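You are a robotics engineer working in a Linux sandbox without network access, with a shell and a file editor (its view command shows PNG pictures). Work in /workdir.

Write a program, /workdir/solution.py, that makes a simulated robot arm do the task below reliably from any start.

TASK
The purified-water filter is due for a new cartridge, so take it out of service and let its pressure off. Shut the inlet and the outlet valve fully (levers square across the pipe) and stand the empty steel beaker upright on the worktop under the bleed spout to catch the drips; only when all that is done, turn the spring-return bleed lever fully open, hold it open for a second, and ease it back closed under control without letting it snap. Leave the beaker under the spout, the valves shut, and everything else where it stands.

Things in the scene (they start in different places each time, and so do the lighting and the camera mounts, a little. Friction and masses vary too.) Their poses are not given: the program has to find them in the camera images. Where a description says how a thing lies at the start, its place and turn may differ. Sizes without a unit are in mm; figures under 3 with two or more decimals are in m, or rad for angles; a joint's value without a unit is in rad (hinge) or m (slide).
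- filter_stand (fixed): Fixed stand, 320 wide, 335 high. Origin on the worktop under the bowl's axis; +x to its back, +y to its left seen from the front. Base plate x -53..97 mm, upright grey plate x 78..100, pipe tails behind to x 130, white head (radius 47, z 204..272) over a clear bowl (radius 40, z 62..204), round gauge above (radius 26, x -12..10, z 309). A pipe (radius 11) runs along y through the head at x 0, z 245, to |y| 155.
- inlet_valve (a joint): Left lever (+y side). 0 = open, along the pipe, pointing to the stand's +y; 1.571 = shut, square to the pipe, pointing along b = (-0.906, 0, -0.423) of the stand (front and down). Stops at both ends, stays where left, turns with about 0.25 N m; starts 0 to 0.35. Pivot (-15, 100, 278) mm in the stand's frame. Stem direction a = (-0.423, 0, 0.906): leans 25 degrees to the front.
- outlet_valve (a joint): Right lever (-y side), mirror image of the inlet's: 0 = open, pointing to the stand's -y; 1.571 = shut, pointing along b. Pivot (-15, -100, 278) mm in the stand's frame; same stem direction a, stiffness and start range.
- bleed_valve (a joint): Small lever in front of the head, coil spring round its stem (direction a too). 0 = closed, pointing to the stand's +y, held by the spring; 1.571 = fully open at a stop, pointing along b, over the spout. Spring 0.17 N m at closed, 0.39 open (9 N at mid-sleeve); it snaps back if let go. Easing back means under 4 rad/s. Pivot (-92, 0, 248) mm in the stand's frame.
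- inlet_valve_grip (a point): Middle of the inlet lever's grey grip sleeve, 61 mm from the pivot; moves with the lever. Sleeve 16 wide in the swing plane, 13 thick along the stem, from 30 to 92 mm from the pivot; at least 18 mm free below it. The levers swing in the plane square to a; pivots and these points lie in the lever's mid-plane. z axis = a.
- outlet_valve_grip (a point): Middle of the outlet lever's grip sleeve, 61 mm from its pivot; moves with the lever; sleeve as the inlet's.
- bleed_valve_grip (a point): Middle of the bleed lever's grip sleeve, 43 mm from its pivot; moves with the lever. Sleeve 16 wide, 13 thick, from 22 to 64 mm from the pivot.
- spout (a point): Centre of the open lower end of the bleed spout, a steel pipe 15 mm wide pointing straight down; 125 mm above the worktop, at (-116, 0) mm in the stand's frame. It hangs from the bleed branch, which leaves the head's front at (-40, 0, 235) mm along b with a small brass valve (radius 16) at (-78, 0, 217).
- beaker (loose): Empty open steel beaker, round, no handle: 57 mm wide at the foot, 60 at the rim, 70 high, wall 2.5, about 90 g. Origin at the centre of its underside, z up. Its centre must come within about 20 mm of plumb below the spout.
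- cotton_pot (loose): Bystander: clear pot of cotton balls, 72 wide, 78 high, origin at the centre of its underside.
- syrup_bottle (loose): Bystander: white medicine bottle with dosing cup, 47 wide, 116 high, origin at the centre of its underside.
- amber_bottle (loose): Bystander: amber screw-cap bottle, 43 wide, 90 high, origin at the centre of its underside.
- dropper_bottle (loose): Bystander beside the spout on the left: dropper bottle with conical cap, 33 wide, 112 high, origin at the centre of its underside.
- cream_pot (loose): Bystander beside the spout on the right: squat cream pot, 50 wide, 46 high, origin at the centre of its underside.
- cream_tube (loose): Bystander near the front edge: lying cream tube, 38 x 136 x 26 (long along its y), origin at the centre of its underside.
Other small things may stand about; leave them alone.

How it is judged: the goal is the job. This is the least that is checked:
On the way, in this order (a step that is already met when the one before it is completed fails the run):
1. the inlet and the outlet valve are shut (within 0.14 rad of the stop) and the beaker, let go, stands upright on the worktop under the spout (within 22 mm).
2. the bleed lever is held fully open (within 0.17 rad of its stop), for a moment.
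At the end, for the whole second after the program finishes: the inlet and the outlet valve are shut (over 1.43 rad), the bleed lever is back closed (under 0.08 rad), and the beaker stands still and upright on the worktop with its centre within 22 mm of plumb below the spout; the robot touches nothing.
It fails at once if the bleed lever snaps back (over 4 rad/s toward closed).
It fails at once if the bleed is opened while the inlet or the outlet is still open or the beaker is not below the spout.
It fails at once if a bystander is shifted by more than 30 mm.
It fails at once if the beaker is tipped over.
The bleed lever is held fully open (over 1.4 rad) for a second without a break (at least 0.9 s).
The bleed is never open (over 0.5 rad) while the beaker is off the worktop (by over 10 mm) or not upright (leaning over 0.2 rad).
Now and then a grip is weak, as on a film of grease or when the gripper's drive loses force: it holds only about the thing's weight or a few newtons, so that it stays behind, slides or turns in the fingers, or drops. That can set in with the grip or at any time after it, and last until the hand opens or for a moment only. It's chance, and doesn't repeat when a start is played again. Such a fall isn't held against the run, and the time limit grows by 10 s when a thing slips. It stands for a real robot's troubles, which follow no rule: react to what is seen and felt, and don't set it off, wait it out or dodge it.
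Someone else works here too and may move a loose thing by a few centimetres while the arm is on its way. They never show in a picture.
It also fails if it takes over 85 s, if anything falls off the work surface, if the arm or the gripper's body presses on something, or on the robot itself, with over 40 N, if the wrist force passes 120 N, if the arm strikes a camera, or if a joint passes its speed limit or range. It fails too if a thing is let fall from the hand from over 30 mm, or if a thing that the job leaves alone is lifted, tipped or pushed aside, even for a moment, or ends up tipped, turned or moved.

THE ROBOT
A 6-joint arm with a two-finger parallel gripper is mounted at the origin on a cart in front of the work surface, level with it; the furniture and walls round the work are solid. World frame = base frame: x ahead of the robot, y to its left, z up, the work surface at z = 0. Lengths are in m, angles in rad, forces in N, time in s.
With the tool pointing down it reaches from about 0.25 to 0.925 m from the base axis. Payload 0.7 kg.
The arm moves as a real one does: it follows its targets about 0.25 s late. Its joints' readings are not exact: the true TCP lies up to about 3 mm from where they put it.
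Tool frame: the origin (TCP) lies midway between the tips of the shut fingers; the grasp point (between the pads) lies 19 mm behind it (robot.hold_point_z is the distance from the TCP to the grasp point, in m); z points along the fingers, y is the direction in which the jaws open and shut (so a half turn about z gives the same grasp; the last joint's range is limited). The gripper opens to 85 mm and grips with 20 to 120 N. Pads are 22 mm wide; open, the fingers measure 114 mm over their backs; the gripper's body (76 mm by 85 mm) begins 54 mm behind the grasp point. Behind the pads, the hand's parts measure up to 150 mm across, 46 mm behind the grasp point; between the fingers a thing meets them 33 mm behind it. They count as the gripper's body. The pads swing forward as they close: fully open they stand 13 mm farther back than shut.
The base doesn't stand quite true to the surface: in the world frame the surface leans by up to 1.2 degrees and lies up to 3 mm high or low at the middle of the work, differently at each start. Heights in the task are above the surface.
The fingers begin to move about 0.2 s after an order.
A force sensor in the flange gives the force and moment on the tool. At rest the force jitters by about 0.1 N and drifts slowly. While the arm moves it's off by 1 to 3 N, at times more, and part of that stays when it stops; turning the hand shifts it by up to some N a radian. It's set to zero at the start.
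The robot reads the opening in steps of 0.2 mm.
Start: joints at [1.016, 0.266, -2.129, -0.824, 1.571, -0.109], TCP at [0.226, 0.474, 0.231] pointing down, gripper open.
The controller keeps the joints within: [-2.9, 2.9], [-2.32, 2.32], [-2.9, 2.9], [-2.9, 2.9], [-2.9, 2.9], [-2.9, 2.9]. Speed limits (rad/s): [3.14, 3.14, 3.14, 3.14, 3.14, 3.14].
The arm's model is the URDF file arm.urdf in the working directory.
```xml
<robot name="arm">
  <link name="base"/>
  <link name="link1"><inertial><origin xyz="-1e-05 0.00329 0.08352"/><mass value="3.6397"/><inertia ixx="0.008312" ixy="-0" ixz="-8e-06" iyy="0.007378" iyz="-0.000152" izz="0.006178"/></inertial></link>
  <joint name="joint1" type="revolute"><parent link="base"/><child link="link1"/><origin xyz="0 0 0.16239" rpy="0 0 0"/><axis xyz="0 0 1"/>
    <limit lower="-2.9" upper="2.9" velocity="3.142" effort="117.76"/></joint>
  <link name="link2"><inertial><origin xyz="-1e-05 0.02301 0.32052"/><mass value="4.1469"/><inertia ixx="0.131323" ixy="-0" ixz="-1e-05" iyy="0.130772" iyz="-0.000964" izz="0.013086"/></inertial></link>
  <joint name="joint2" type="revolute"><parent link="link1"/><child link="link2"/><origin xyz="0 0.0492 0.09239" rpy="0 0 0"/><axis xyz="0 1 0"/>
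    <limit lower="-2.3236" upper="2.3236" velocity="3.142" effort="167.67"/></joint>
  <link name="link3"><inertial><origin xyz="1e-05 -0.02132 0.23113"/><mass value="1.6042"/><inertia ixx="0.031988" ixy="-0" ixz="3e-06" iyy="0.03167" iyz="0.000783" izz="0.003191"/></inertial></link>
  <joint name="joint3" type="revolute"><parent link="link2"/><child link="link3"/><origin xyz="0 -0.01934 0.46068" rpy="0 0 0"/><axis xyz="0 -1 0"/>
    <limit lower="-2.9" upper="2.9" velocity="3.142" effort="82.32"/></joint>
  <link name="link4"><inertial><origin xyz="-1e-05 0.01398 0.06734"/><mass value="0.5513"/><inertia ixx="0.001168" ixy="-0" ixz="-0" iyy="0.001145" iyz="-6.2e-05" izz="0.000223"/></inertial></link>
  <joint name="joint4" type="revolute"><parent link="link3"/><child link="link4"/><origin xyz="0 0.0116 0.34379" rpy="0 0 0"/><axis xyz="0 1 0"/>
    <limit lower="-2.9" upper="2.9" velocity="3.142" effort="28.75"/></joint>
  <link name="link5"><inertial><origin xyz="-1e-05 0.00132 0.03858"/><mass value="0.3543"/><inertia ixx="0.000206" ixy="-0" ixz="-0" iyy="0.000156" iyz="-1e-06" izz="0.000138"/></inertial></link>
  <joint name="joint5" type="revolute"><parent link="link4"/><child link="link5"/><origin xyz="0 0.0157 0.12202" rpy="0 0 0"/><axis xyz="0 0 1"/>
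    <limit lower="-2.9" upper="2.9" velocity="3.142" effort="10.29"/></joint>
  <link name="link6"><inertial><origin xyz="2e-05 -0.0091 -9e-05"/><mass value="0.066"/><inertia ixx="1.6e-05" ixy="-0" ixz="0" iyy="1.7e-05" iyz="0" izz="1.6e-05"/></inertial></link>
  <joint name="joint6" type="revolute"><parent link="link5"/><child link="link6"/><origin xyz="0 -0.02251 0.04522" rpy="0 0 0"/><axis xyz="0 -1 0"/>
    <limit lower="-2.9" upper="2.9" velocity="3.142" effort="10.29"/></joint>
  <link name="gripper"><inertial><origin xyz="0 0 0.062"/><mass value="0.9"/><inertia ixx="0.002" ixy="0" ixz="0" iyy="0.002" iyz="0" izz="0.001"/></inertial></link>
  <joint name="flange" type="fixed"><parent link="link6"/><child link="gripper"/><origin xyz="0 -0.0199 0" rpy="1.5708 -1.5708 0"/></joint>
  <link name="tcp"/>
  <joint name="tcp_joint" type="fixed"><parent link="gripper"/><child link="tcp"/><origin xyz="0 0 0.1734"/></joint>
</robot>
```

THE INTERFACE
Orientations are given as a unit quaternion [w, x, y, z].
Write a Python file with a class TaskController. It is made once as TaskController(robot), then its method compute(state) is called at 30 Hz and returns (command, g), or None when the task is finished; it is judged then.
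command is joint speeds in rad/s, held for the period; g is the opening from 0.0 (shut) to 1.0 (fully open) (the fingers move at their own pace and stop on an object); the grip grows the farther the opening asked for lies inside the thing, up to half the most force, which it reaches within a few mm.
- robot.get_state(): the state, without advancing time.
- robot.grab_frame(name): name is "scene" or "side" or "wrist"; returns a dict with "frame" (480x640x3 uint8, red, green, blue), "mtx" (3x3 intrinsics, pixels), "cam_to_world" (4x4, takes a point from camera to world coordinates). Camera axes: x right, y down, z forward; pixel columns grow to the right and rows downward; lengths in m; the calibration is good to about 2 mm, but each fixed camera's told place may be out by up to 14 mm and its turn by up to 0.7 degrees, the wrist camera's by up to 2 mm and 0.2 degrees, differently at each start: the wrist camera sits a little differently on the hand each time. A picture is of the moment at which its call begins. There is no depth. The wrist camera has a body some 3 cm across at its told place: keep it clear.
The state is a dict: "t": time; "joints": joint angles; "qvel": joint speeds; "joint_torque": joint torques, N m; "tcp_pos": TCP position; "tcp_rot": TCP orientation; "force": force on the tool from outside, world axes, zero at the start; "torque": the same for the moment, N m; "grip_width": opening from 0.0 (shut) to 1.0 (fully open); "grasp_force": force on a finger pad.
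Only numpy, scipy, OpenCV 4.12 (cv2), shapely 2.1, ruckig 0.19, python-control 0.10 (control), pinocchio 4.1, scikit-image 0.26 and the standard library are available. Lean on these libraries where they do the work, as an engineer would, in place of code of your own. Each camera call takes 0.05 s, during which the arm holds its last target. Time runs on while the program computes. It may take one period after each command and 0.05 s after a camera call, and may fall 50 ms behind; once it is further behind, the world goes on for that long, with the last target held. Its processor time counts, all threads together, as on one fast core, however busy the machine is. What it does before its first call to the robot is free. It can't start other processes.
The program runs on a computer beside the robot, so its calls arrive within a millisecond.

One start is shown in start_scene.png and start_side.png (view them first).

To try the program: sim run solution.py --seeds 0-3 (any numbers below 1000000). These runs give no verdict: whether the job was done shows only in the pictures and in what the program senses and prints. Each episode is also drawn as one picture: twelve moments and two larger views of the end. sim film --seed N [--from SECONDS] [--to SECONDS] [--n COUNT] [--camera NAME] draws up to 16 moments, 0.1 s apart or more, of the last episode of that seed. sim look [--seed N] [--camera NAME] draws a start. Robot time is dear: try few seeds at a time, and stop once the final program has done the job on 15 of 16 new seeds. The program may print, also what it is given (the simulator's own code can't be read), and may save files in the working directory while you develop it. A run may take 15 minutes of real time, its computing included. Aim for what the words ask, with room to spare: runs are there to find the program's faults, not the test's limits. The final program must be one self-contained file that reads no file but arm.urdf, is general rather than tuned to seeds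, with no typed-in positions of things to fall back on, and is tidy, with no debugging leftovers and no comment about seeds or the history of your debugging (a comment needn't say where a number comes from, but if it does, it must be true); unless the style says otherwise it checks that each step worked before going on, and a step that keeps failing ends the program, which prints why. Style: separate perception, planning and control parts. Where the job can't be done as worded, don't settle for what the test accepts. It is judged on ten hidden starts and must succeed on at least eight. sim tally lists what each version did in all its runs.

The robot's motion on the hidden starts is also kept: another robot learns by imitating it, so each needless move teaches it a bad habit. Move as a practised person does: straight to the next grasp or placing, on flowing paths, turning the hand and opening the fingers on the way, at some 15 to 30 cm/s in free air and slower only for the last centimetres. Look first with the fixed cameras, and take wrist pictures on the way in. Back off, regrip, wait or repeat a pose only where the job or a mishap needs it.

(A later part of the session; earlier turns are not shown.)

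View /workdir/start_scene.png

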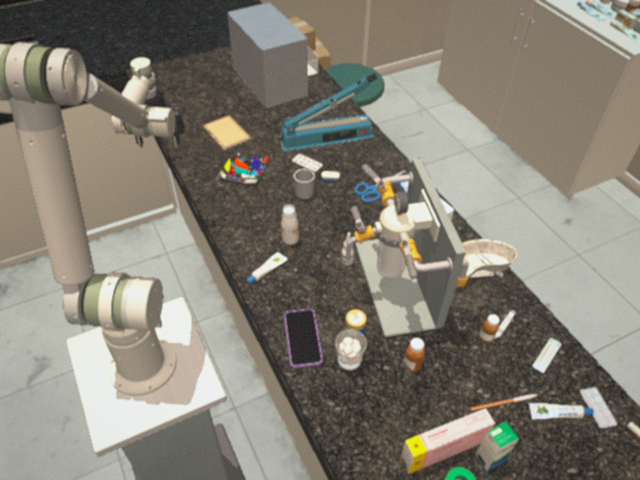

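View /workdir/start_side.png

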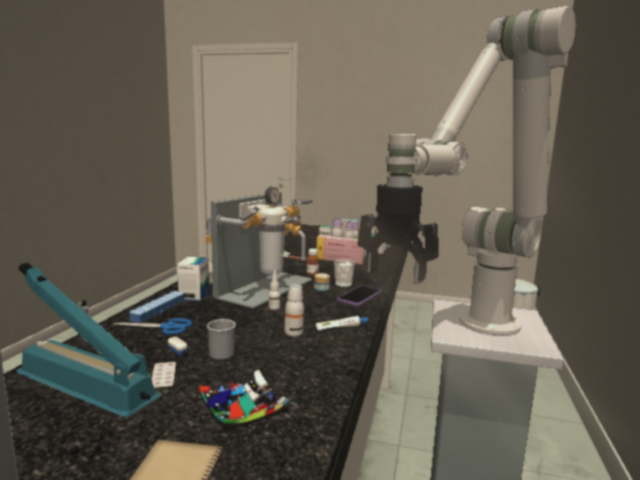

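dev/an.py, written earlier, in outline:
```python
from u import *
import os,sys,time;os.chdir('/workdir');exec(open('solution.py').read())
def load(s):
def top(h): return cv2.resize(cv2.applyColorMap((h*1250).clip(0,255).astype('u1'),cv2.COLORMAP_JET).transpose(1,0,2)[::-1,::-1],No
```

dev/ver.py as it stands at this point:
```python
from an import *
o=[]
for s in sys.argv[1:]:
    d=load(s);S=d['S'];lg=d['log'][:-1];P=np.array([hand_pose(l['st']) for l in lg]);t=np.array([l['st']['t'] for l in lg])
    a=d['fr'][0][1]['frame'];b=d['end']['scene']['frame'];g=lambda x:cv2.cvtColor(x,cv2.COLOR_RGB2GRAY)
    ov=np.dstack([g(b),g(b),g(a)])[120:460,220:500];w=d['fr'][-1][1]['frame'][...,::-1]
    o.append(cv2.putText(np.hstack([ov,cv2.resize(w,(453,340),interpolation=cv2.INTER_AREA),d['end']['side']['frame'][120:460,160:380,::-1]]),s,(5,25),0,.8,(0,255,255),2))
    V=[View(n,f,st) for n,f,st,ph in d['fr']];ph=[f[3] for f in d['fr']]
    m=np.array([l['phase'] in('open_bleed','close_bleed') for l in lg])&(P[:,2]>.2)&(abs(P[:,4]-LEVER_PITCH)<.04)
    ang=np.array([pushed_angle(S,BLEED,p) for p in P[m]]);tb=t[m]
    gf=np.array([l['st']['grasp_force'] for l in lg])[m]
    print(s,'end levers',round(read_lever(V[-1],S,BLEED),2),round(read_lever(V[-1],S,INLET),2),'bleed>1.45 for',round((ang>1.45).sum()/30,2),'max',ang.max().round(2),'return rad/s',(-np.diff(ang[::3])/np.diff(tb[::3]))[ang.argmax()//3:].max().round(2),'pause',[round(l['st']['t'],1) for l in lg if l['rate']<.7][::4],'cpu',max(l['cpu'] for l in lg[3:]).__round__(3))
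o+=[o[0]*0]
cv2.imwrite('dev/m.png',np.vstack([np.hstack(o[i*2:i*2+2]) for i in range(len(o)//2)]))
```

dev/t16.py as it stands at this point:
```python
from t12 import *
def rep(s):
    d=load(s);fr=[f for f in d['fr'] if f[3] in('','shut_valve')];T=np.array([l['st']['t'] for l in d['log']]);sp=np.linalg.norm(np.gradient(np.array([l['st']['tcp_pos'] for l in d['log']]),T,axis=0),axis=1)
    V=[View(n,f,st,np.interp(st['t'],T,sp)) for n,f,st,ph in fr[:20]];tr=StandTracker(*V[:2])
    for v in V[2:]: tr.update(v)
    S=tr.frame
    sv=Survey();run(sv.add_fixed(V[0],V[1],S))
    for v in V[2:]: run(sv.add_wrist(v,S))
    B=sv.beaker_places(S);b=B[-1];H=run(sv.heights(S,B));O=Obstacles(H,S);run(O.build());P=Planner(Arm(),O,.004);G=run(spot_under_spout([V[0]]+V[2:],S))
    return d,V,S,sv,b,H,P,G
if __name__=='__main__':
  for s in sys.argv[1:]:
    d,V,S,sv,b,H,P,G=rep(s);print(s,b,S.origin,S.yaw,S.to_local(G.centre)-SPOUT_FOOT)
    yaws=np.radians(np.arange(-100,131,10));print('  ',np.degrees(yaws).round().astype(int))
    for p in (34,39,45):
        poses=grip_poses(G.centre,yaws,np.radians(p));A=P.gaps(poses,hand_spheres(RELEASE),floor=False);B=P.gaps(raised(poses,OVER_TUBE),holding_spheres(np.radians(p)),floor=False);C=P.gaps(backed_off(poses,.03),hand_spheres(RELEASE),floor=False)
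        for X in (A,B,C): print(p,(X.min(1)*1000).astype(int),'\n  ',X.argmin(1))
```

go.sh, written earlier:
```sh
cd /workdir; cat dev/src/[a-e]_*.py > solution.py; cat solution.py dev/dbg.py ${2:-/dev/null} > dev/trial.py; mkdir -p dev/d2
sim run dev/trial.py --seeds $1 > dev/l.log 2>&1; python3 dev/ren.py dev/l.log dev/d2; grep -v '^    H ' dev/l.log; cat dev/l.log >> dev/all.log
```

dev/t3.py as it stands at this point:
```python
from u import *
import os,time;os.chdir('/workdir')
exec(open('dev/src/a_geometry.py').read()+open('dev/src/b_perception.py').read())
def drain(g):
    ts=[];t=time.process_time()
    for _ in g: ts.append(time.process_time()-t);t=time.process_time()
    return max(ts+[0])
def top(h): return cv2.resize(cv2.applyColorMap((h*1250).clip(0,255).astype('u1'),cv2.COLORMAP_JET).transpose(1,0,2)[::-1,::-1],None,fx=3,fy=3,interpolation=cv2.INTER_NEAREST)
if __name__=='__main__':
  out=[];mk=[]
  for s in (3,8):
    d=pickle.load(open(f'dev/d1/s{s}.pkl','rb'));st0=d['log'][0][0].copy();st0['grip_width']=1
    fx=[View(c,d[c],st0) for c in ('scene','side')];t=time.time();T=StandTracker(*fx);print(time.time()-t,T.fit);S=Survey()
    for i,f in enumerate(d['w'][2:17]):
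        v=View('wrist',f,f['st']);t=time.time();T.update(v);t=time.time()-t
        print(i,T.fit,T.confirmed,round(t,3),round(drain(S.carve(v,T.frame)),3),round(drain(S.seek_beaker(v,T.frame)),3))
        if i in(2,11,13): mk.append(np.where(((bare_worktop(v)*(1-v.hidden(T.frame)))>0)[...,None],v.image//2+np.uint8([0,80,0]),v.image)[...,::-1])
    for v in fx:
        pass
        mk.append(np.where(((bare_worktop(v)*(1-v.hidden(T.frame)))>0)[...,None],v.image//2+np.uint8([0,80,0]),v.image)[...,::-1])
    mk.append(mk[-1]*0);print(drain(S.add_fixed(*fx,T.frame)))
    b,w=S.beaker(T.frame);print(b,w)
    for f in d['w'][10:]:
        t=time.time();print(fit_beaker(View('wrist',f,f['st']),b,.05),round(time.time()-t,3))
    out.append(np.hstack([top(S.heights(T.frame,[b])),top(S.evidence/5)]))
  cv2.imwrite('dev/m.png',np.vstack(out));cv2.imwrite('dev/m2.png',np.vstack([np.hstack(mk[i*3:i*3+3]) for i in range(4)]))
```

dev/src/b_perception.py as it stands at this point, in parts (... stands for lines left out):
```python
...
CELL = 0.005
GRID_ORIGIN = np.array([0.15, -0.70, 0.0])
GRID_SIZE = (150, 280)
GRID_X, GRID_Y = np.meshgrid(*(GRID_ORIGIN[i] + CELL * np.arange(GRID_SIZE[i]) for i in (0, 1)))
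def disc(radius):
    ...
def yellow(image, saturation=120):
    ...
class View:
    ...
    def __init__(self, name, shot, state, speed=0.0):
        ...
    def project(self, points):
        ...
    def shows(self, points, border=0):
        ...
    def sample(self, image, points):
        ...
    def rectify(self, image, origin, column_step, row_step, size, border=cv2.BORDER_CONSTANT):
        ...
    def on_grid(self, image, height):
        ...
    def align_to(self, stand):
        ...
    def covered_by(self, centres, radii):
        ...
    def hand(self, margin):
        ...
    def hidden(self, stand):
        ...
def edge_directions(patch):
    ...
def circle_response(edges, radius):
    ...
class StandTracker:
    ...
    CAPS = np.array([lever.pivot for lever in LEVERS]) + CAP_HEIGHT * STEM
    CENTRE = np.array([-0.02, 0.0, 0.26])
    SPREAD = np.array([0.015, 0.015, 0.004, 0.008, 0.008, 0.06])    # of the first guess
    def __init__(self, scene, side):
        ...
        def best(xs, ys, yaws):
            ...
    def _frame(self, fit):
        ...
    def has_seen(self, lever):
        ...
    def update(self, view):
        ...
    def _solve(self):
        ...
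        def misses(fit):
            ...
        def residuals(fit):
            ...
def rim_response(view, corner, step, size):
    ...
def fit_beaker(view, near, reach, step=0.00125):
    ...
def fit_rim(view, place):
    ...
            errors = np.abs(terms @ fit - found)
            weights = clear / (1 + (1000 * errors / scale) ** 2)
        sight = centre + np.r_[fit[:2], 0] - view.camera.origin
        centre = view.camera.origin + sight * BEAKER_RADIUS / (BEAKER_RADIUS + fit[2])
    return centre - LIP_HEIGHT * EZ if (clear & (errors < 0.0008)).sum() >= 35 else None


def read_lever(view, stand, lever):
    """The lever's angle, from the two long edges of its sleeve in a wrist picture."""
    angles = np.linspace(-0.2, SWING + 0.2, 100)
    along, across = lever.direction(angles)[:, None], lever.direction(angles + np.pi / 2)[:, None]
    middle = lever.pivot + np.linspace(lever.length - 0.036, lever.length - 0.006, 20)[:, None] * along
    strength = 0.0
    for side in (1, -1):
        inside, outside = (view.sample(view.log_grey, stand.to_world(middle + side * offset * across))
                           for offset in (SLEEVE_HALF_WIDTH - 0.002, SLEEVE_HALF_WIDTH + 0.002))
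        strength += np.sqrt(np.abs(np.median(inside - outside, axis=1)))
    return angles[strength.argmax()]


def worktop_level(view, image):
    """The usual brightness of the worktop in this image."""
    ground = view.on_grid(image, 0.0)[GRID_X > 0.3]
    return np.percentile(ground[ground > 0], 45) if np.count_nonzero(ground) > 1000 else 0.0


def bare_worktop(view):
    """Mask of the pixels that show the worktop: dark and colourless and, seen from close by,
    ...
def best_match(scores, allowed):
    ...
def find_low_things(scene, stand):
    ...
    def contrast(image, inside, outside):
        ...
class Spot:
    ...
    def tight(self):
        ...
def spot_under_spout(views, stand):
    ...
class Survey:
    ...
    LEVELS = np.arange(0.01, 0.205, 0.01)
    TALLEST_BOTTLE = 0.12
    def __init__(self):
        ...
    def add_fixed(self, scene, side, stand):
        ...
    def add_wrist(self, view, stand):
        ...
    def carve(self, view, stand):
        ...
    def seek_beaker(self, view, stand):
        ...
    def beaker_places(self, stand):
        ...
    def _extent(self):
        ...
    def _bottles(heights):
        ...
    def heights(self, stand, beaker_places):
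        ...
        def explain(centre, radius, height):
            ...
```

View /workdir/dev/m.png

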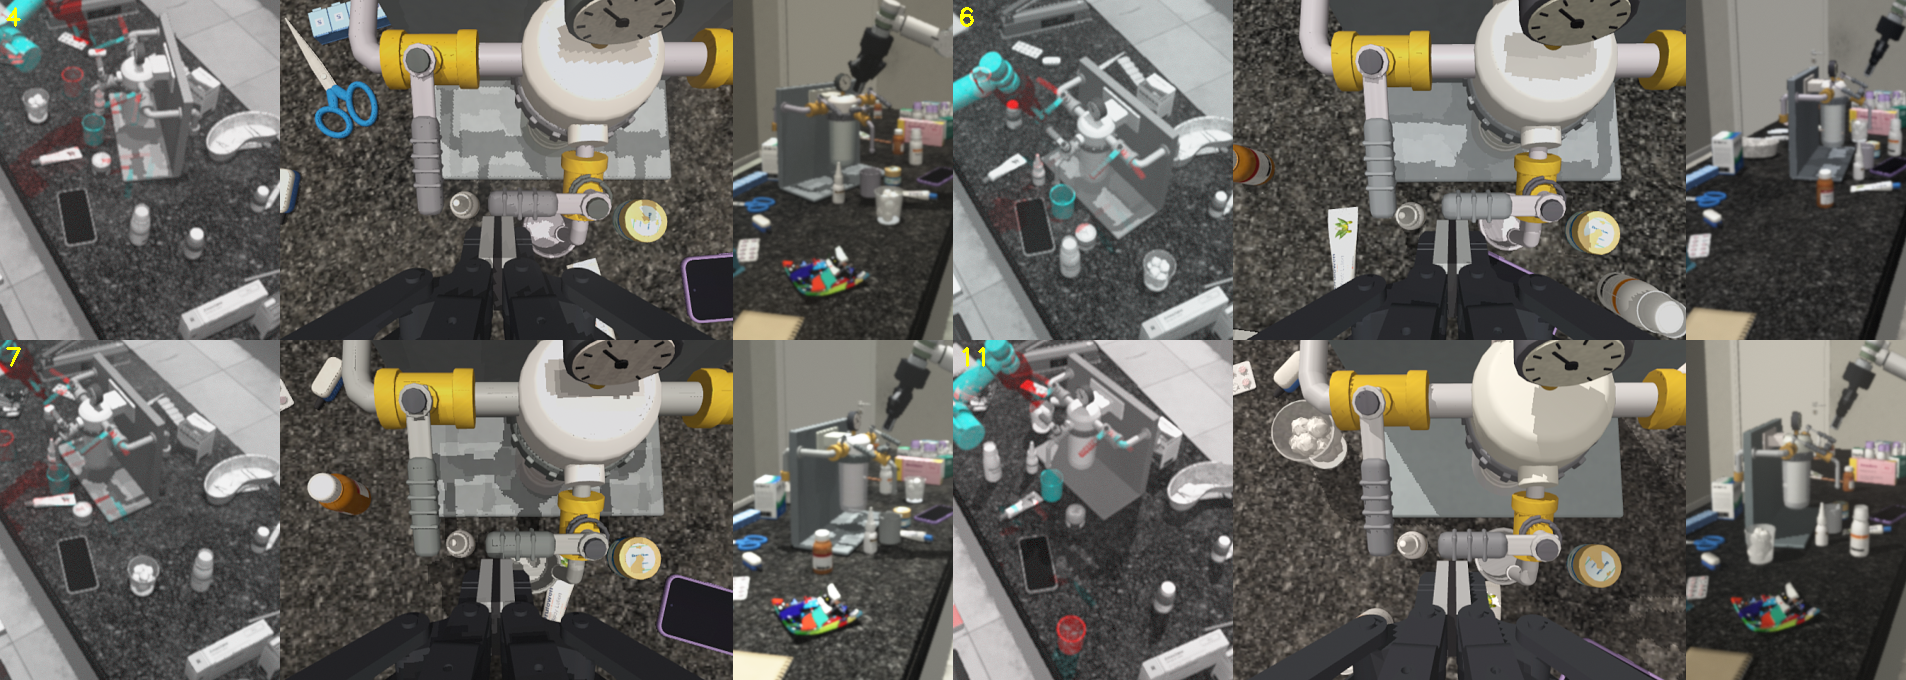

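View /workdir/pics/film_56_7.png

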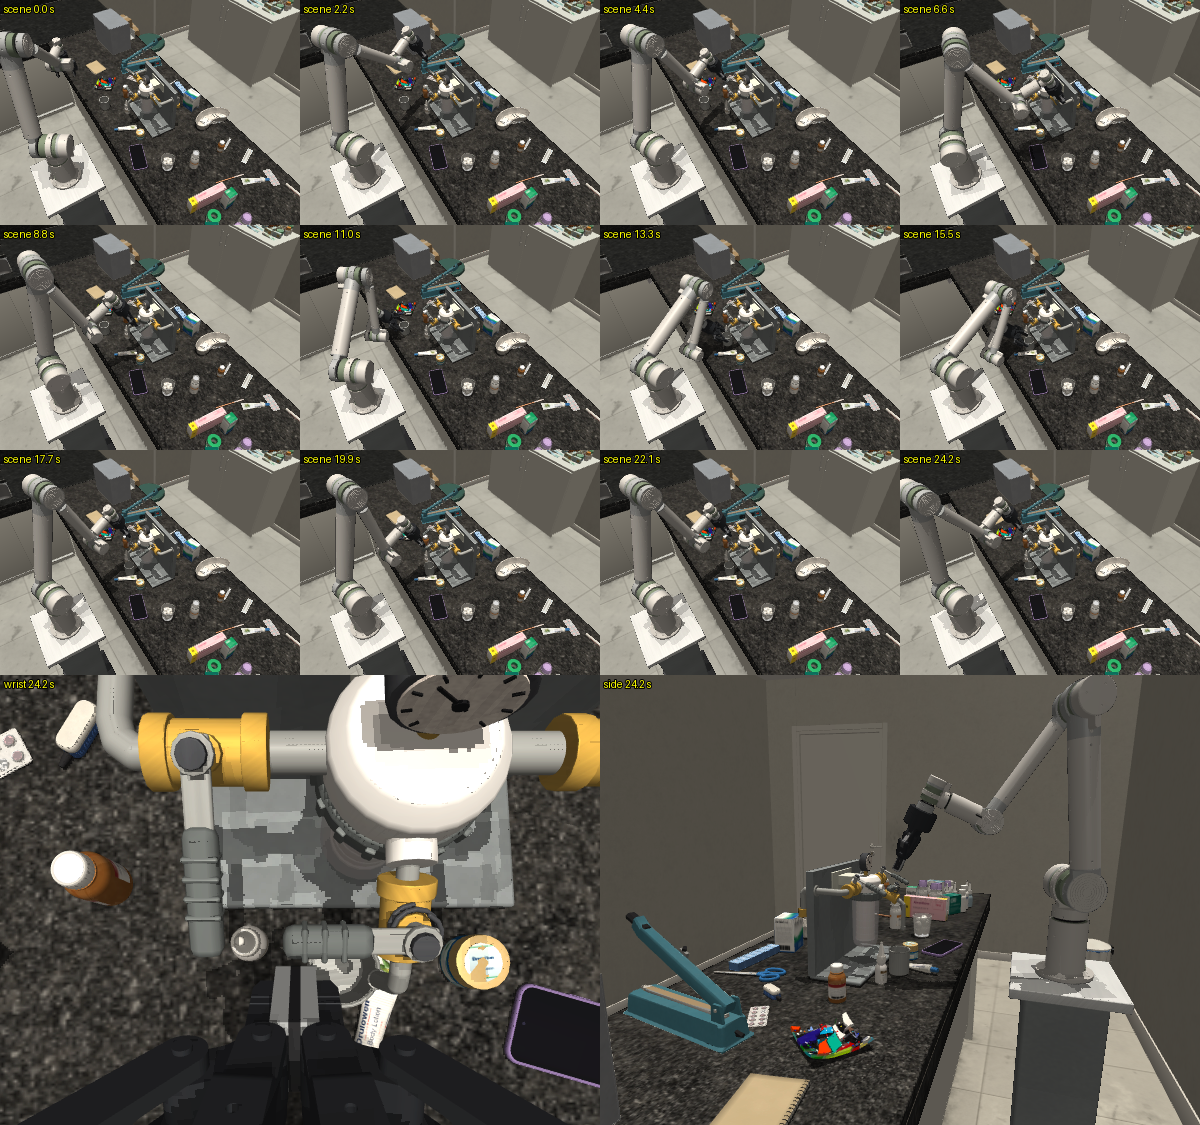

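```bash
cd /workdir/dev; cat > t18.py <<'E'
from an import *
np.set_printoptions(linewidth=250,precision=2,suppress=True)
def prof(view,stand,lever):
    angles = np.linspace(-0.2, SWING + 0.2, 100)
    along, across = lever.direction(angles)[:, None], lever.direction(angles + np.pi / 2)[:, None]
    middle = lever.pivot + np.linspace(0.012, lever.length - 0.004, 40)[:, None] * along
    def at(o): return view.sample(view.log_grey, stand.to_world(middle + o * across))
    inner=np.array([at(o) for o in np.linspace(-.005,.005,5)])
    st=0
    for side in (1,-1):
        st+=np.sqrt(np.abs(at(side*.006)-at(side*.010))).mean(1)
    # sleeve colour: even mid grey across
    sl=inner[:,:,12:];ev=sl.std(axis=(0,2))
    return angles,st,ev
for s in sys.argv[1:]:
    d=load(s);n,f,st,ph=d['fr'][-1];v=View(n,f,st);a,s1,ev=prof(v,d['S'],BLEED);m=s1-2*ev
    print(s,ph,a[s1.argmax()].round(2),a[ev.argmin()].round(2),a[m.argmax()].round(2),m[abs(a)<.1].max().round(2),m[a>.3].max().round(2),ev[abs(a)<.1].min().round(2),ev[a>.3].min().round(2))
E
python3 t18.py 0 2 4 5 6 7 8 11
```

```text
0 close_bleed 0.02 0.02 0.02 1.14 0.63 0.05 0.13
2 close_bleed 0.04 0.02 0.04 1.04 0.38 0.1 0.26
4 close_bleed 0.04 0.02 0.02 1.09 0.28 0.08 0.38
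5 close_bleed 0.02 -0.0 -0.0 1.05 0.32 0.12 0.35
6 close_bleed 0.04 0.04 0.04 1.27 0.38 0.07 0.24
7 close_bleed 0.02 -0.0 0.02 1.19 0.58 0.1 0.25
8 close_bleed 1.07 0.02 0.04 1.1 0.53 0.08 0.4
11 close_bleed -0.0 -0.04 -0.0 1.1 0.43 0.1 0.2
```

```bash
cd /workdir/dev; python3 - <<'E'
s=open('src/b_perception.py').read()
a=s.index('def read_lever');b=s.index('def worktop_level')
s=s[:a]+'''def read_lever(view, stand, lever):
    """The lever's angle in a wrist picture: where an evenly grey sleeve lies between two long edges."""
    angles = np.linspace(-0.2, SWING + 0.2, 100)
    along, across = lever.direction(angles)[:, None], lever.direction(angles + np.pi / 2)[:, None]
    middle = lever.pivot + np.linspace(0.012, lever.length - 0.004, 40)[:, None] * along

    def line(offset):
        return view.sample(view.log_grey, stand.to_world(middle + offset * across))

    edges = sum(np.sqrt(np.abs(line(edge - 0.002) - line(edge + 0.002))).mean(1)
                for edge in (SLEEVE_HALF_WIDTH, -SLEEVE_HALF_WIDTH))
    sleeve = np.hstack([line(offset)[:, 12:] for offset in np.linspace(-0.005, 0.005, 5)])
    return angles[np.argmax(edges - 2 * sleeve.std(1))]


'''+s[b:]
open('src/b_perception.py','w').write(s)
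E
cd ..; bash dev/go.sh 1,3,13,25; cd dev; python3 ver.py 1 3 13 25
```

```text
seed 1: ran (24.49 s, 0.23 s of it while the program computed)
  peaks (forces smoothed over 0.04 s; joint_speed as a share of its limit): {'wrist_N': 29.15, 'joint_speed': 0.48}
  printed:
      stop inlet 1.575
      [0.17-4.78] shut_valve    
      stop outlet 1.535
      [4.78-8.52] shut_valve  [ 0.5298  0.2623 -0.0047]  
      [8.52-11.63] reach there [ 0.5299  0.263  -0.0016] [ 39. -35. -40.] 
      [11.63-14.68] carry placed [ 0.539   0.0461 -0.0024]  
      stop bleed 1.604
      [14.95-19.12] open_bleed True [ 0.5387  0.0467 -0.0018]  [-0.1  0.7 -0.3]
    Done at 22.9 s: valves shut, beaker under the spout, pressure let off.
      [19.12-22.87] close_bleed  [ 0.5387  0.0467 -0.0018]  
seed 3: ran (31.05 s)
  peaks (forces smoothed over 0.04 s; joint_speed as a share of its limit): {'wrist_N': 28.03, 'joint_speed': 0.49}; upsets: ['beaker was moved 25 mm at 7.2 s']
  printed:
      stop inlet 1.535
      [0.17-4.65] shut_valve    
      stop outlet 1.555
      [4.65-8.52] shut_valve  [ 0.4867 -0.1942 -0.0041]  
      [8.52-11.10] reach there [ 0.4725 -0.1723 -0.0043] [39. 40. 50.] 
    The beaker is slipping; putting it down.
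      [11.10-13.00] carry slipped [ 4.801e-01 -1.667e-01 -1.000e-04]  
      [13.27-13.52] slide_back_on False [ 4.801e-01 -1.667e-01 -1.000e-04]  
      [13.52-14.93] find_beaker_again  [ 0.473  -0.1729 -0.0045]  
      [16.23-18.02] reach there [ 0.4726 -0.1729 -0.0041] [39. 50. 50.] 
      [18.02-21.43] carry placed [ 0.5098  0.0035 -0.0033]  
      stop bleed 1.565
      [21.70-25.93] open_bleed True [ 0.5093  0.0027 -0.003 ]  [ 0.3 -0.9 -2.7]
    Done at 29.6 s: valves shut, beaker under the spout, pressure let off.
      [25.93-29.65] close_bleed  [ 0.5093  0.0027 -0.003 ]  
seed 13: ran (27.43 s)
  peaks (forces smoothed over 0.04 s; joint_speed as a share of its limit): {'wrist_N': 26.32, 'joint_speed': 0.51}; upsets: ['beaker was moved 32 mm at 10.3 s']
  printed:
      stop inlet 1.585
      [0.17-4.45] shut_valve    
      stop outlet 1.565
      [4.45-8.25] shut_valve  [0.579  0.405  0.0027]  
      [8.25-12.05] reach there [0.5593 0.381  0.0029] [ 45. -75.  70.] 
      [12.05-17.98] carry placed [ 5.129e-01  3.830e-02 -4.000e-04]  
      stop bleed 1.545
      [18.25-22.38] open_bleed True [ 0.5145  0.0376 -0.0007]  [13.8 -5.5 -1.3]
    Done at 26.0 s: valves shut, beaker under the spout, pressure let off.
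      [22.38-26.03] close_bleed  [ 0.5145  0.0376 -0.0007]  
seed 25: ran (25.28 s)
  peaks (forces smoothed over 0.04 s; joint_speed as a share of its limit): {'wrist_N': 28.03, 'joint_speed': 0.49}
  printed:
      stop inlet 1.565
      [0.17-4.77] shut_valve    
      stop outlet 1.535
      [4.77-8.47] shut_valve  [ 0.4528  0.2037 -0.0028]  
      [8.47-11.85] reach there [ 0.4515  0.2026 -0.0033] [39. 75. 65.] 
      [11.85-15.55] carry placed [ 4.670e-01 -1.172e-01 -1.000e-04]  
      stop bleed 1.604
      [15.82-20.20] open_bleed True [ 4.674e-01 -1.183e-01  1.000e-04]  [ 1.2 -1.1 -0. ]
    Done at 23.9 s: valves shut, beaker under the spout, pressure let off.
      [20.20-23.88] close_bleed  [ 4.674e-01 -1.183e-01  1.000e-04]  
seed 1 drawn, picture: /workdir/pics/film_60_1.png
seed 3 drawn, picture: /workdir/pics/film_60_3.png
seed 13 drawn, picture: /workdir/pics/film_60_13.png
seed 25 drawn, picture: /workdir/pics/film_60_25.png
4 run
1 end levers 0.02 1.55 bleed>1.45 for 1.8 max 1.61 return rad/s 1.39 pause [] cpu 0.052
3 end levers -0.02 1.55 bleed>1.45 for 1.63 max 1.57 return rad/s 1.29 pause [] cpu 0.057
13 end levers -0.02 1.55 bleed>1.45 for 1.53 max 1.54 return rad/s 1.29 pause [11.2] cpu 0.053
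25 end levers 0.02 1.55 bleed>1.45 for 1.7 max 1.61 return rad/s 1.19 pause [] cpu 0.062
```

```bash
cd /workdir/dev; python3 an.py 3; cat > t19.py <<'E'
from t16 import *
for s in sys.argv[1:]:
    d,V,S,sv,b,H,P,G=rep(s)
    pl,w=best_match(cv2.GaussianBlur(sv.evidence, (0, 0), 1), sv._extent());print(s,pl.round(3),round(w,2),[p.round(3) for p in sv.sighted])
E
python3 t19.py 25 1 3 13 4 6 7 11 0 2 5 8
```

View /workdir/dev/m2.png

View /workdir/dev/m.png

```text
8.6 None None
9.02 None None
9.4 None None
9.62 [ 0.4732 -0.1725 -0.0031] [-152.7    7.8  194.7]
9.83 [ 0.4728 -0.1725 -0.0044] [-129.3  -13.8  164.9]
10.05 [ 0.4726 -0.1728 -0.0039] [-99.7 -20.4 142.7]
10.27 [ 0.4723 -0.1727 -0.0039] [-72.4  -8.9 119.3]
10.48 [ 0.4724 -0.1725 -0.004 ] [-55.9  -3.1  92.5]
10.7 [ 0.4725 -0.1723 -0.0043] [-48.4  -1.7  65.2]
11.58 [ 0.4739 -0.1717 -0.0045] [-41.5  -0.2  18.4]
11.83 [ 0.4741 -0.1717 -0.0045] [-41.5  -0.1  18.4]
11.98 [ 0.476  -0.1712  0.0001] [-40.3  -0.2  20.2]
12.13 [ 0.4801 -0.1667  0.0067] [-38.7   0.1  26.7]
13.52 None None
14.93 [ 0.473  -0.1729 -0.0045] [-54.5  -0.1 121.2]
16.32 [ 0.4731 -0.1729 -0.0048] [-54.6  -0.2 123.2]
16.53 [ 0.4731 -0.1729 -0.0043] [-54.9   0.5 123.8]
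16.75 [ 0.473  -0.173  -0.0042] [-59.2   1.1 132. ]
16.97 [ 0.4725 -0.1732 -0.0036] [-61.8  -0.2 131.7]
17.18 [ 0.4724 -0.1731 -0.0039] [-61.5  -1.8 118.3]
17.4 [ 0.4725 -0.173  -0.004 ] [-53.7  -2.7  89.3]
17.62 [ 0.4726 -0.1729 -0.0041] [-48.8  -3.3  60.9]
18.5 [ 0.4743 -0.1722 -0.0044] [-41.4   0.   18.5]
18.88 [ 0.4742 -0.1721 -0.0044] [-41.5   0.1  18.6]
19.03 [ 0.4749 -0.1731  0.0021] [-41.5   0.2  18.6]
19.18 [ 0.4739 -0.1722  0.0117] [-41.4   0.1  18.5]
19.33 [ 0.4684 -0.1728  0.0226] [-41.7   0.2  18.8]
19.58 [ 0.4502 -0.1613  0.0457] [-41.5  -0.   18.7]
19.83 [ 0.4404 -0.1239  0.0615] [-41.2  -0.1  18.7]
20.08 [ 0.4524 -0.0752  0.0593] [-41.2  -0.1  18.7]
20.33 [ 0.4777 -0.032   0.0425] [-41.3   0.1  19.1]
22.08 [ 0.5093  0.0027 -0.003 ] [-44.    1.1  22.3]
22.43 [ 0.5092  0.0023 -0.0028] [-52.9   0.3  61.3]
22.78 [ 0.5095  0.0021 -0.0031] [-78.4   0.1 117.7]
23.13 [ 0.5102  0.0023 -0.0025] [-102.7   11.1  187.5]
25 [0.45 0.21 0.  ] 0.37 [array([ 0.454,  0.202, -0.002]), array([ 0.454,  0.203, -0.002]), array([ 0.454,  0.203, -0.001]), array([ 0.453,  0.203, -0.001]), array([ 0.453,  0.203, -0.002]), array([ 0.453,  0.204, -0.003])]
1 [0.53  0.265 0.   ] 0.41 [array([ 0.531,  0.261, -0.003]), array([ 0.53 ,  0.262, -0.001]), array([ 0.53 ,  0.262, -0.002]), array([ 0.53 ,  0.262, -0.005])]
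3 [ 0.48  -0.195  0.   ] 0.33 [array([ 0.487, -0.194, -0.004]), array([ 0.487, -0.193, -0.002])]
13 [0.59 0.41 0.  ] 0.36 [array([0.58 , 0.406, 0.004]), array([0.58 , 0.406, 0.003]), array([0.58 , 0.405, 0.004]), array([0.579, 0.405, 0.004]), array([0.579, 0.405, 0.003])]
4 [0.58 0.3  0.  ] 0.43 [array([ 0.58 ,  0.302, -0.001]), array([ 0.58 ,  0.301, -0.002]), array([ 0.58 ,  0.301, -0.004]), array([ 0.579,  0.301, -0.006]), array([0.578, 0.295, 0.011])]
6 [0.46  0.405 0.   ] 0.38 [array([0.476, 0.405, 0.005]), array([0.476, 0.404, 0.005]), array([0.475, 0.404, 0.005]), array([0.417, 0.335, 0.003])]
7 [0.385 0.35  0.   ] 0.59 [array([0.388, 0.347, 0.005]), array([0.388, 0.348, 0.006]), array([0.387, 0.347, 0.004]), array([0.387, 0.347, 0.004])]
11 [ 0.35 -0.32  0.  ] 0.52 []
0 [ 0.485 -0.3    0.   ] 0.45 []
2 [0.6 0.3 0. ] 0.4 [array([0.61 , 0.297, 0.006]), array([0.61 , 0.297, 0.006]), array([0.61 , 0.297, 0.006]), array([0.61 , 0.297, 0.005]), array([0.61 , 0.297, 0.004]), array([0.608, 0.299, 0.001]), array([0.609, 0.298, 0.002])]
5 [ 0.65  -0.325  0.   ] 0.42 [array([ 0.643, -0.331, -0.008]), array([ 0.643, -0.331, -0.009])]
8 [ 0.5   -0.125  0.   ] 0.43 []
```

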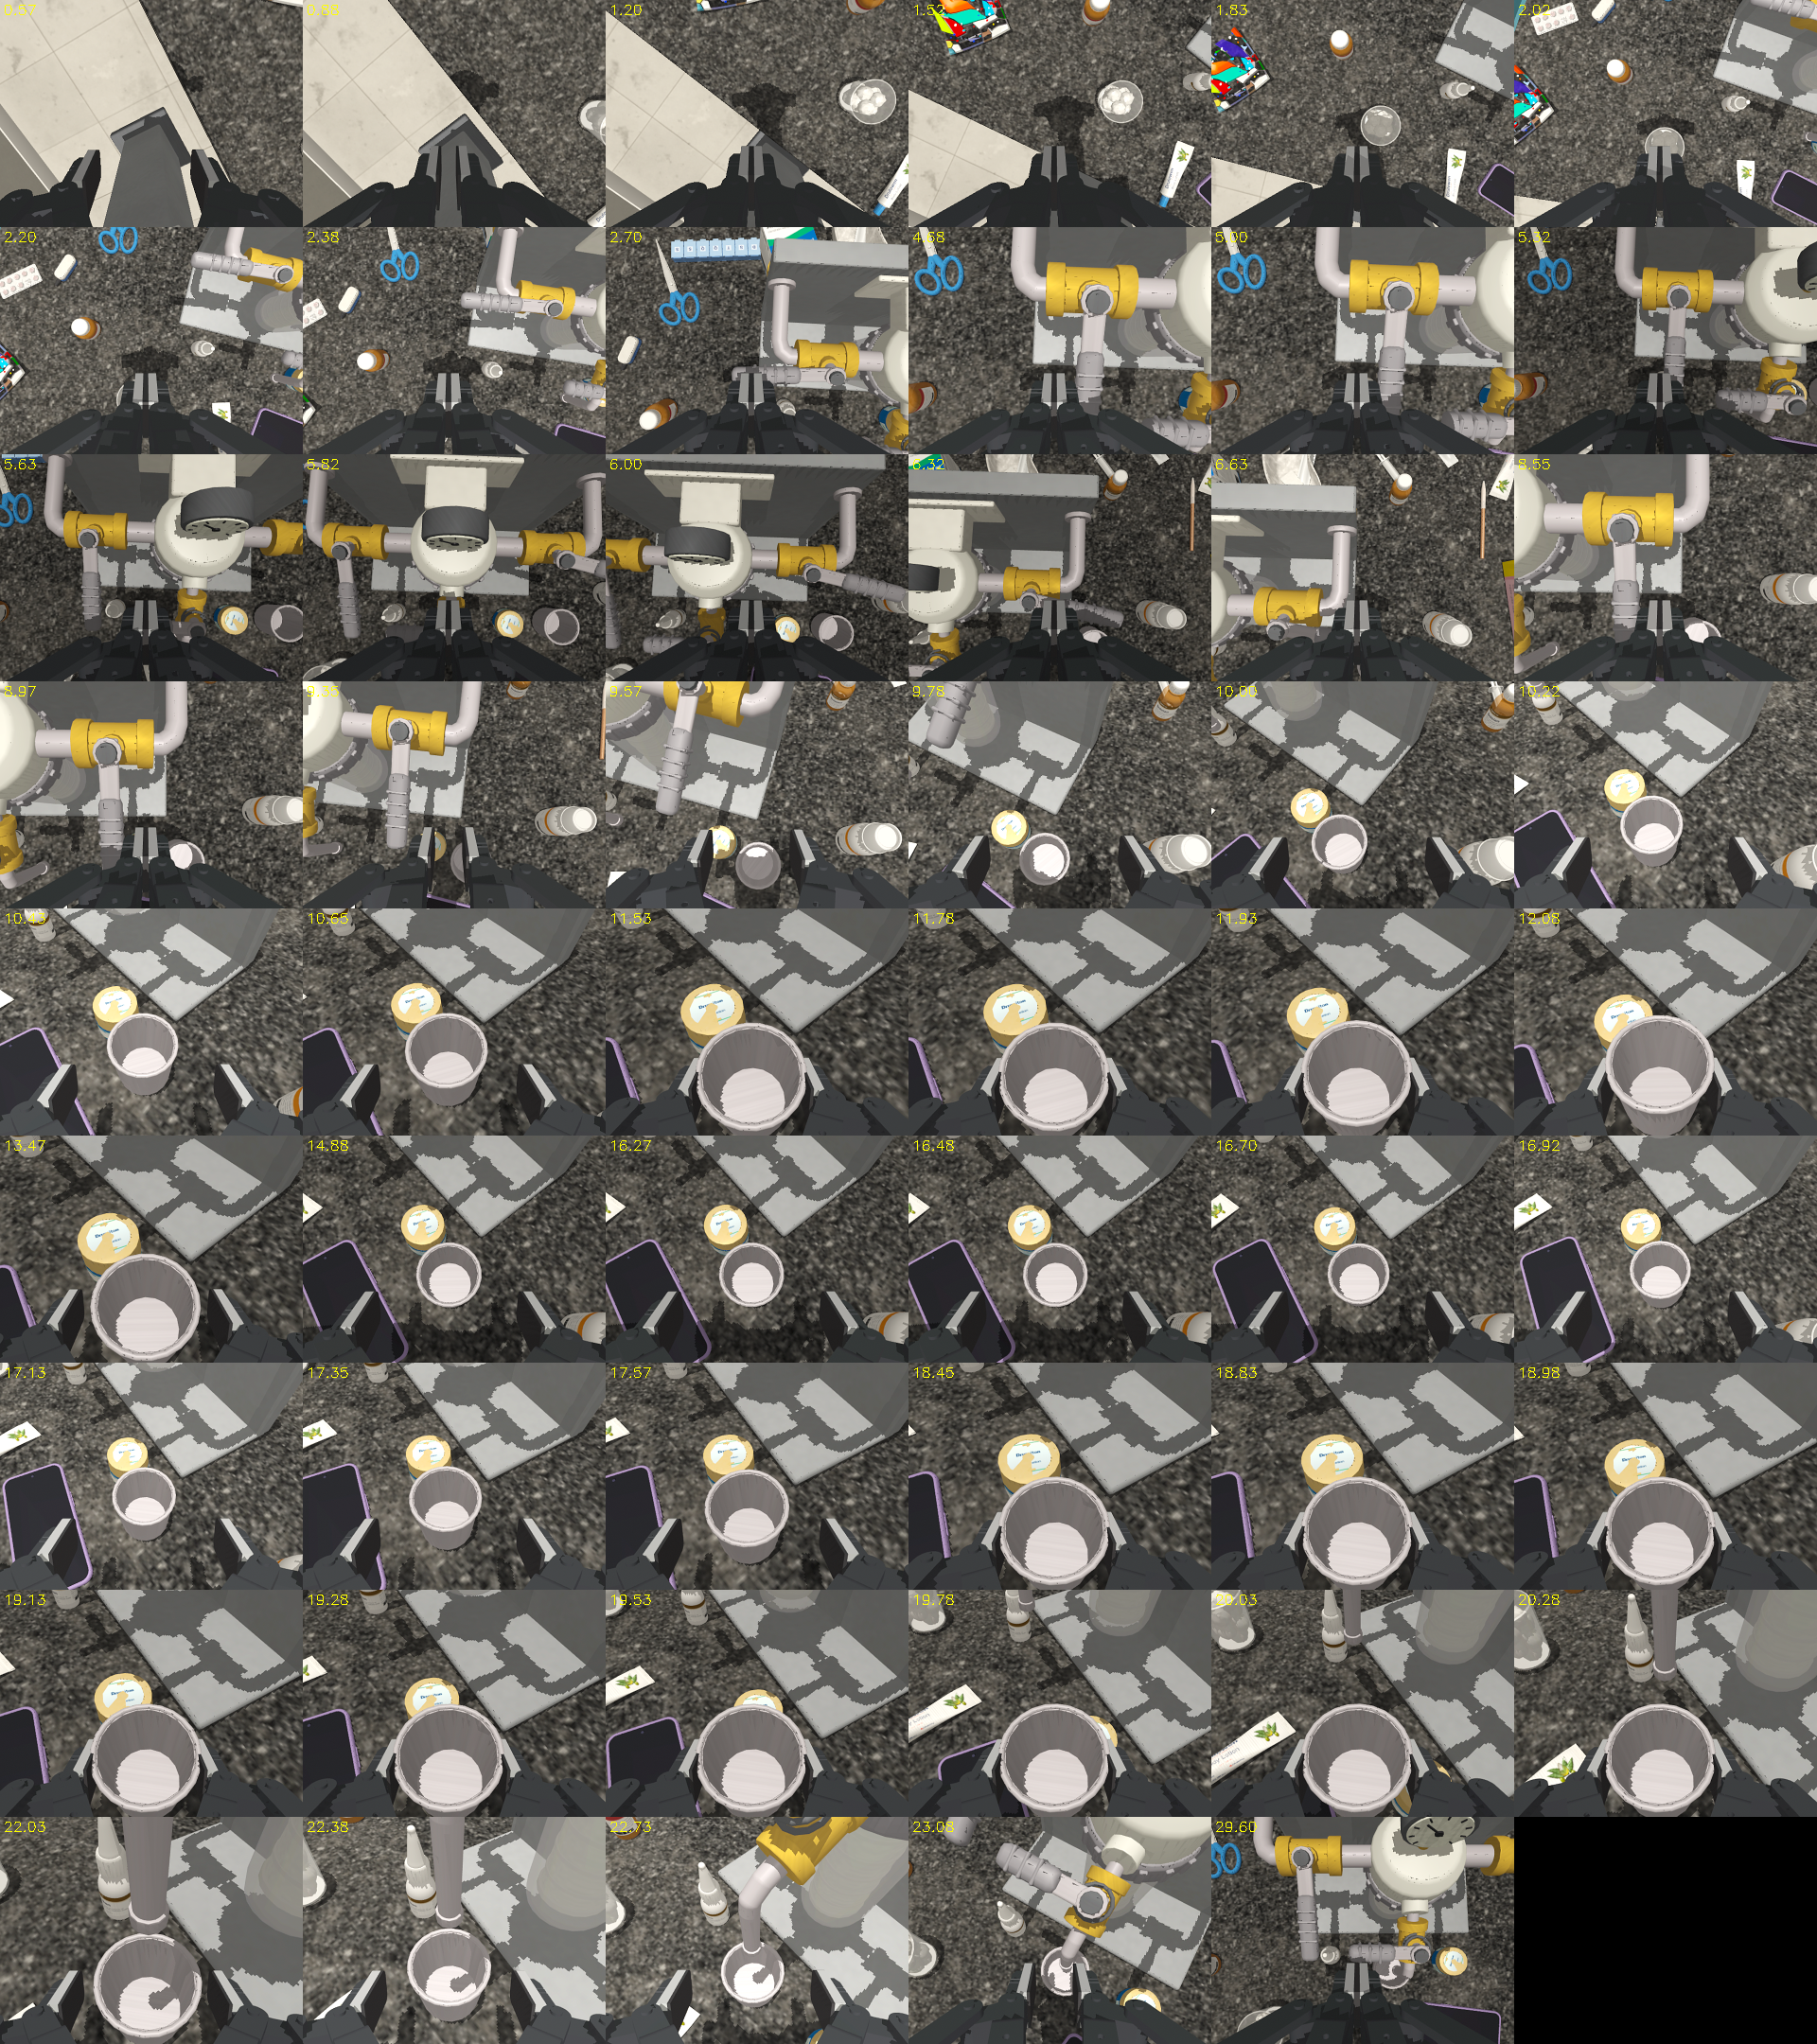

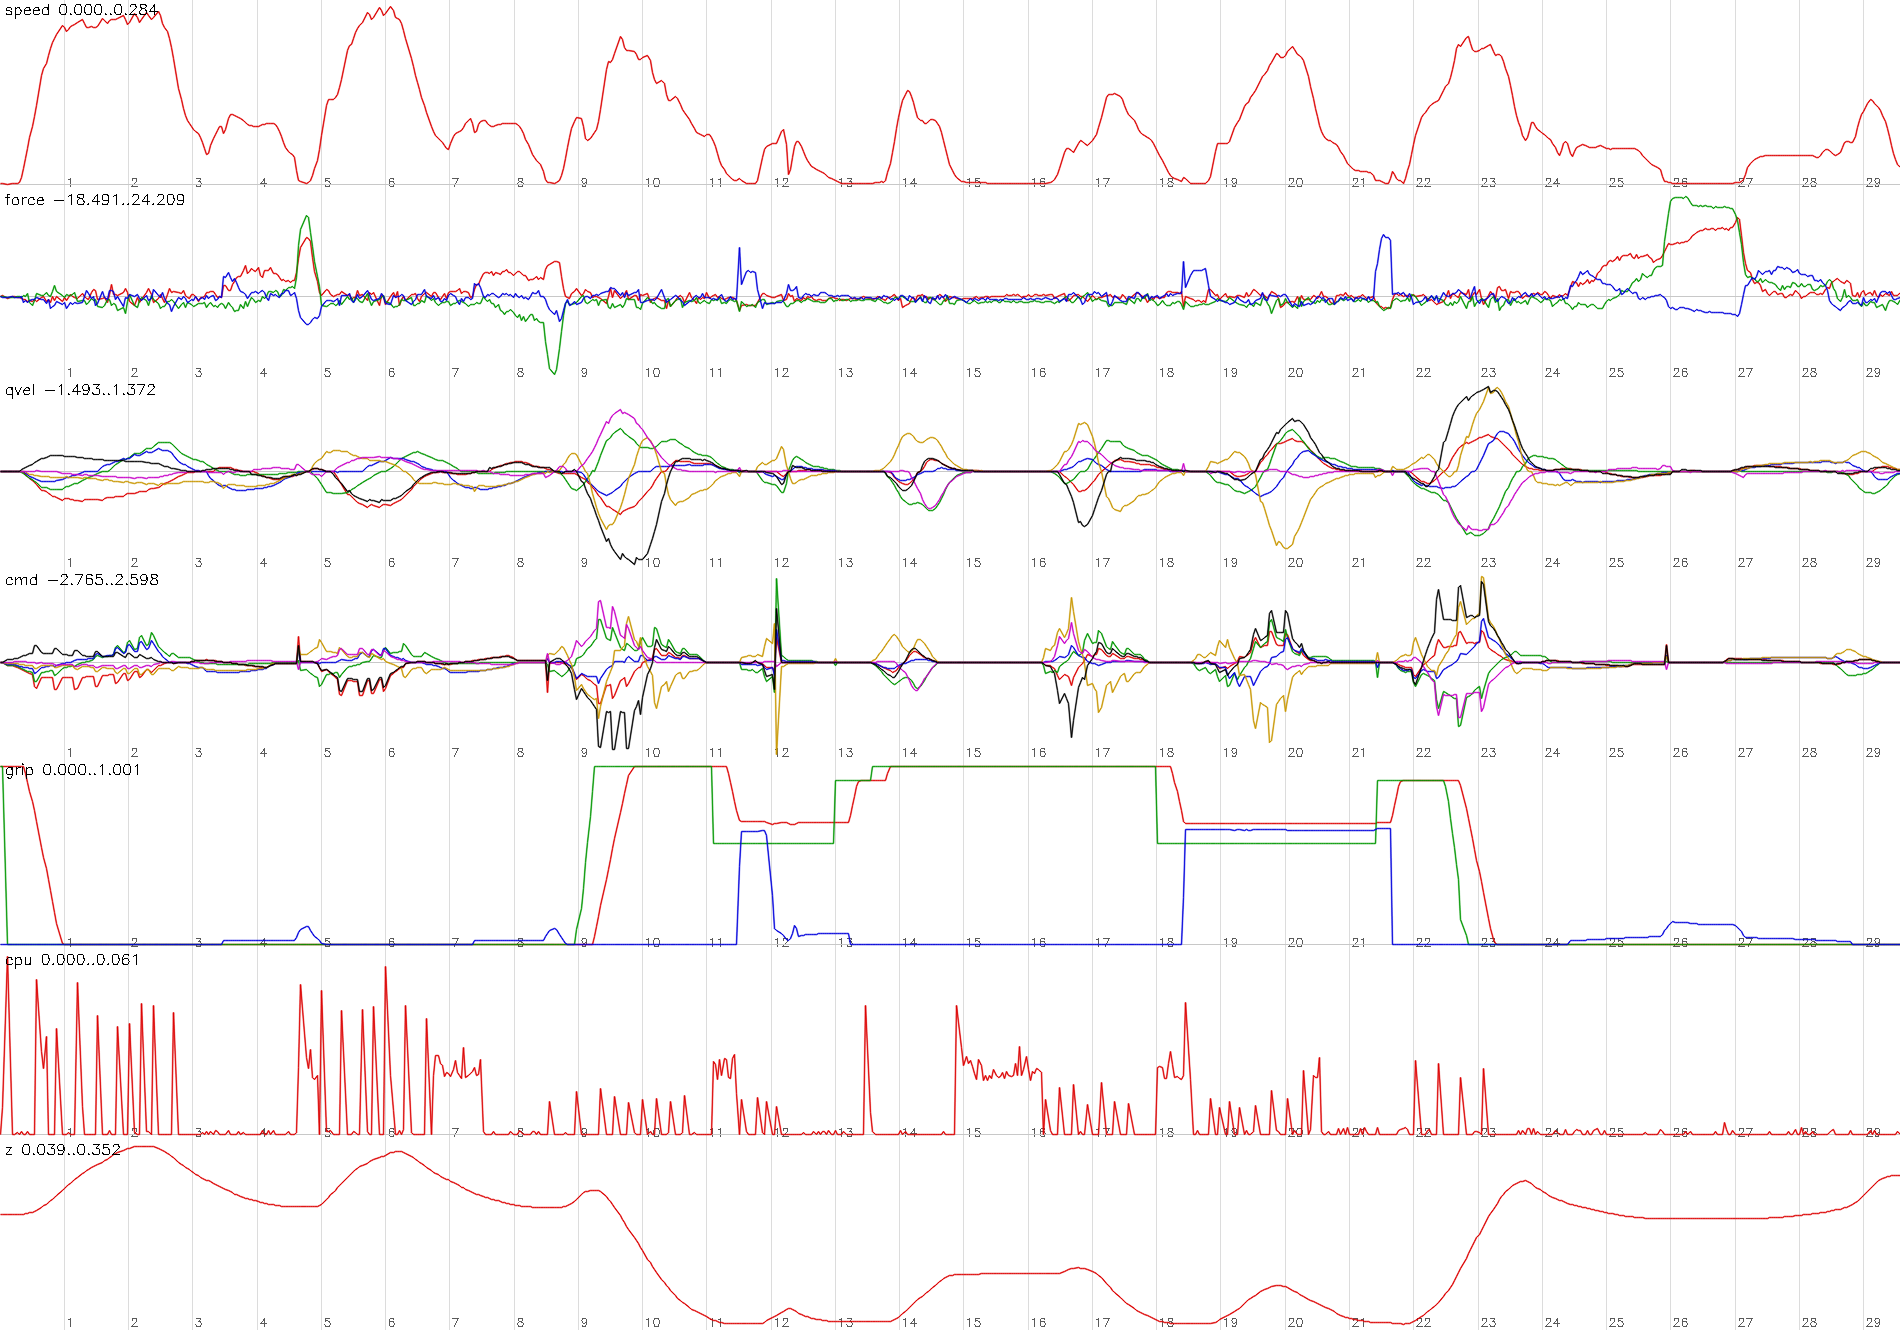

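```bash
cd /workdir/dev; cat > t20.py <<'E'
from an import *
d=load(3);n,f,st,ph=[x for x in d['fr'] if x[3]=='slide_back_on'][0];v=View(n,f,st)
for near in ([.4801,-.1667,0],[.4801,-.1667,-.0045],[.473,-.1729,0],[.473,-.1729,-.0045],[.473,-.1729,-.009],[.473,-.1729,.004]):
    near=np.array(near);step=.00125;frame=int(.035/step);half=int(.03/step)+frame;corner = near + (-half * step, -half * step, LIP_HEIGHT)
    _, score, _, peak = cv2.minMaxLoc(rim_response(v, corner, step, (2 * half + 1,) * 2)[frame:-frame, frame:-frame])
    print(near,round(score,2),corner + step * np.r_[np.array(peak) + frame, 0] - LIP_HEIGHT * EZ,fit_beaker(v,near,.03),fit_rim(v,near))
cv2.imwrite('dev/m.png',v.image[...,::-1])
E
python3 t20.py
```

```text
[ 0.4801 -0.1667  0.    ] 0.19 [ 0.4701 -0.1729  0.    ] None None
[ 0.4801 -0.1667 -0.0045] 0.59 [ 0.4726 -0.1717 -0.0045] [ 0.4728 -0.1722 -0.0047] None
[ 0.473  -0.1729  0.    ] 0.21 [ 0.4705 -0.1729  0.    ] [ 0.4728 -0.1722 -0.0047] [ 0.4728 -0.1722 -0.0047]
[ 0.473  -0.1729 -0.0045] 0.61 [ 0.4718 -0.1729 -0.0045] [ 0.4728 -0.1722 -0.0047] [ 0.4728 -0.1722 -0.0047]
[ 0.473  -0.1729 -0.009 ] 0.69 [ 0.473  -0.1716 -0.009 ] [ 0.4729 -0.1722 -0.0048] [ 0.4728 -0.1722 -0.0047]
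[ 0.473  -0.1729  0.004 ] 0.16 [ 0.4492 -0.1704  0.004 ] None [ 0.4728 -0.1722 -0.0047]
```

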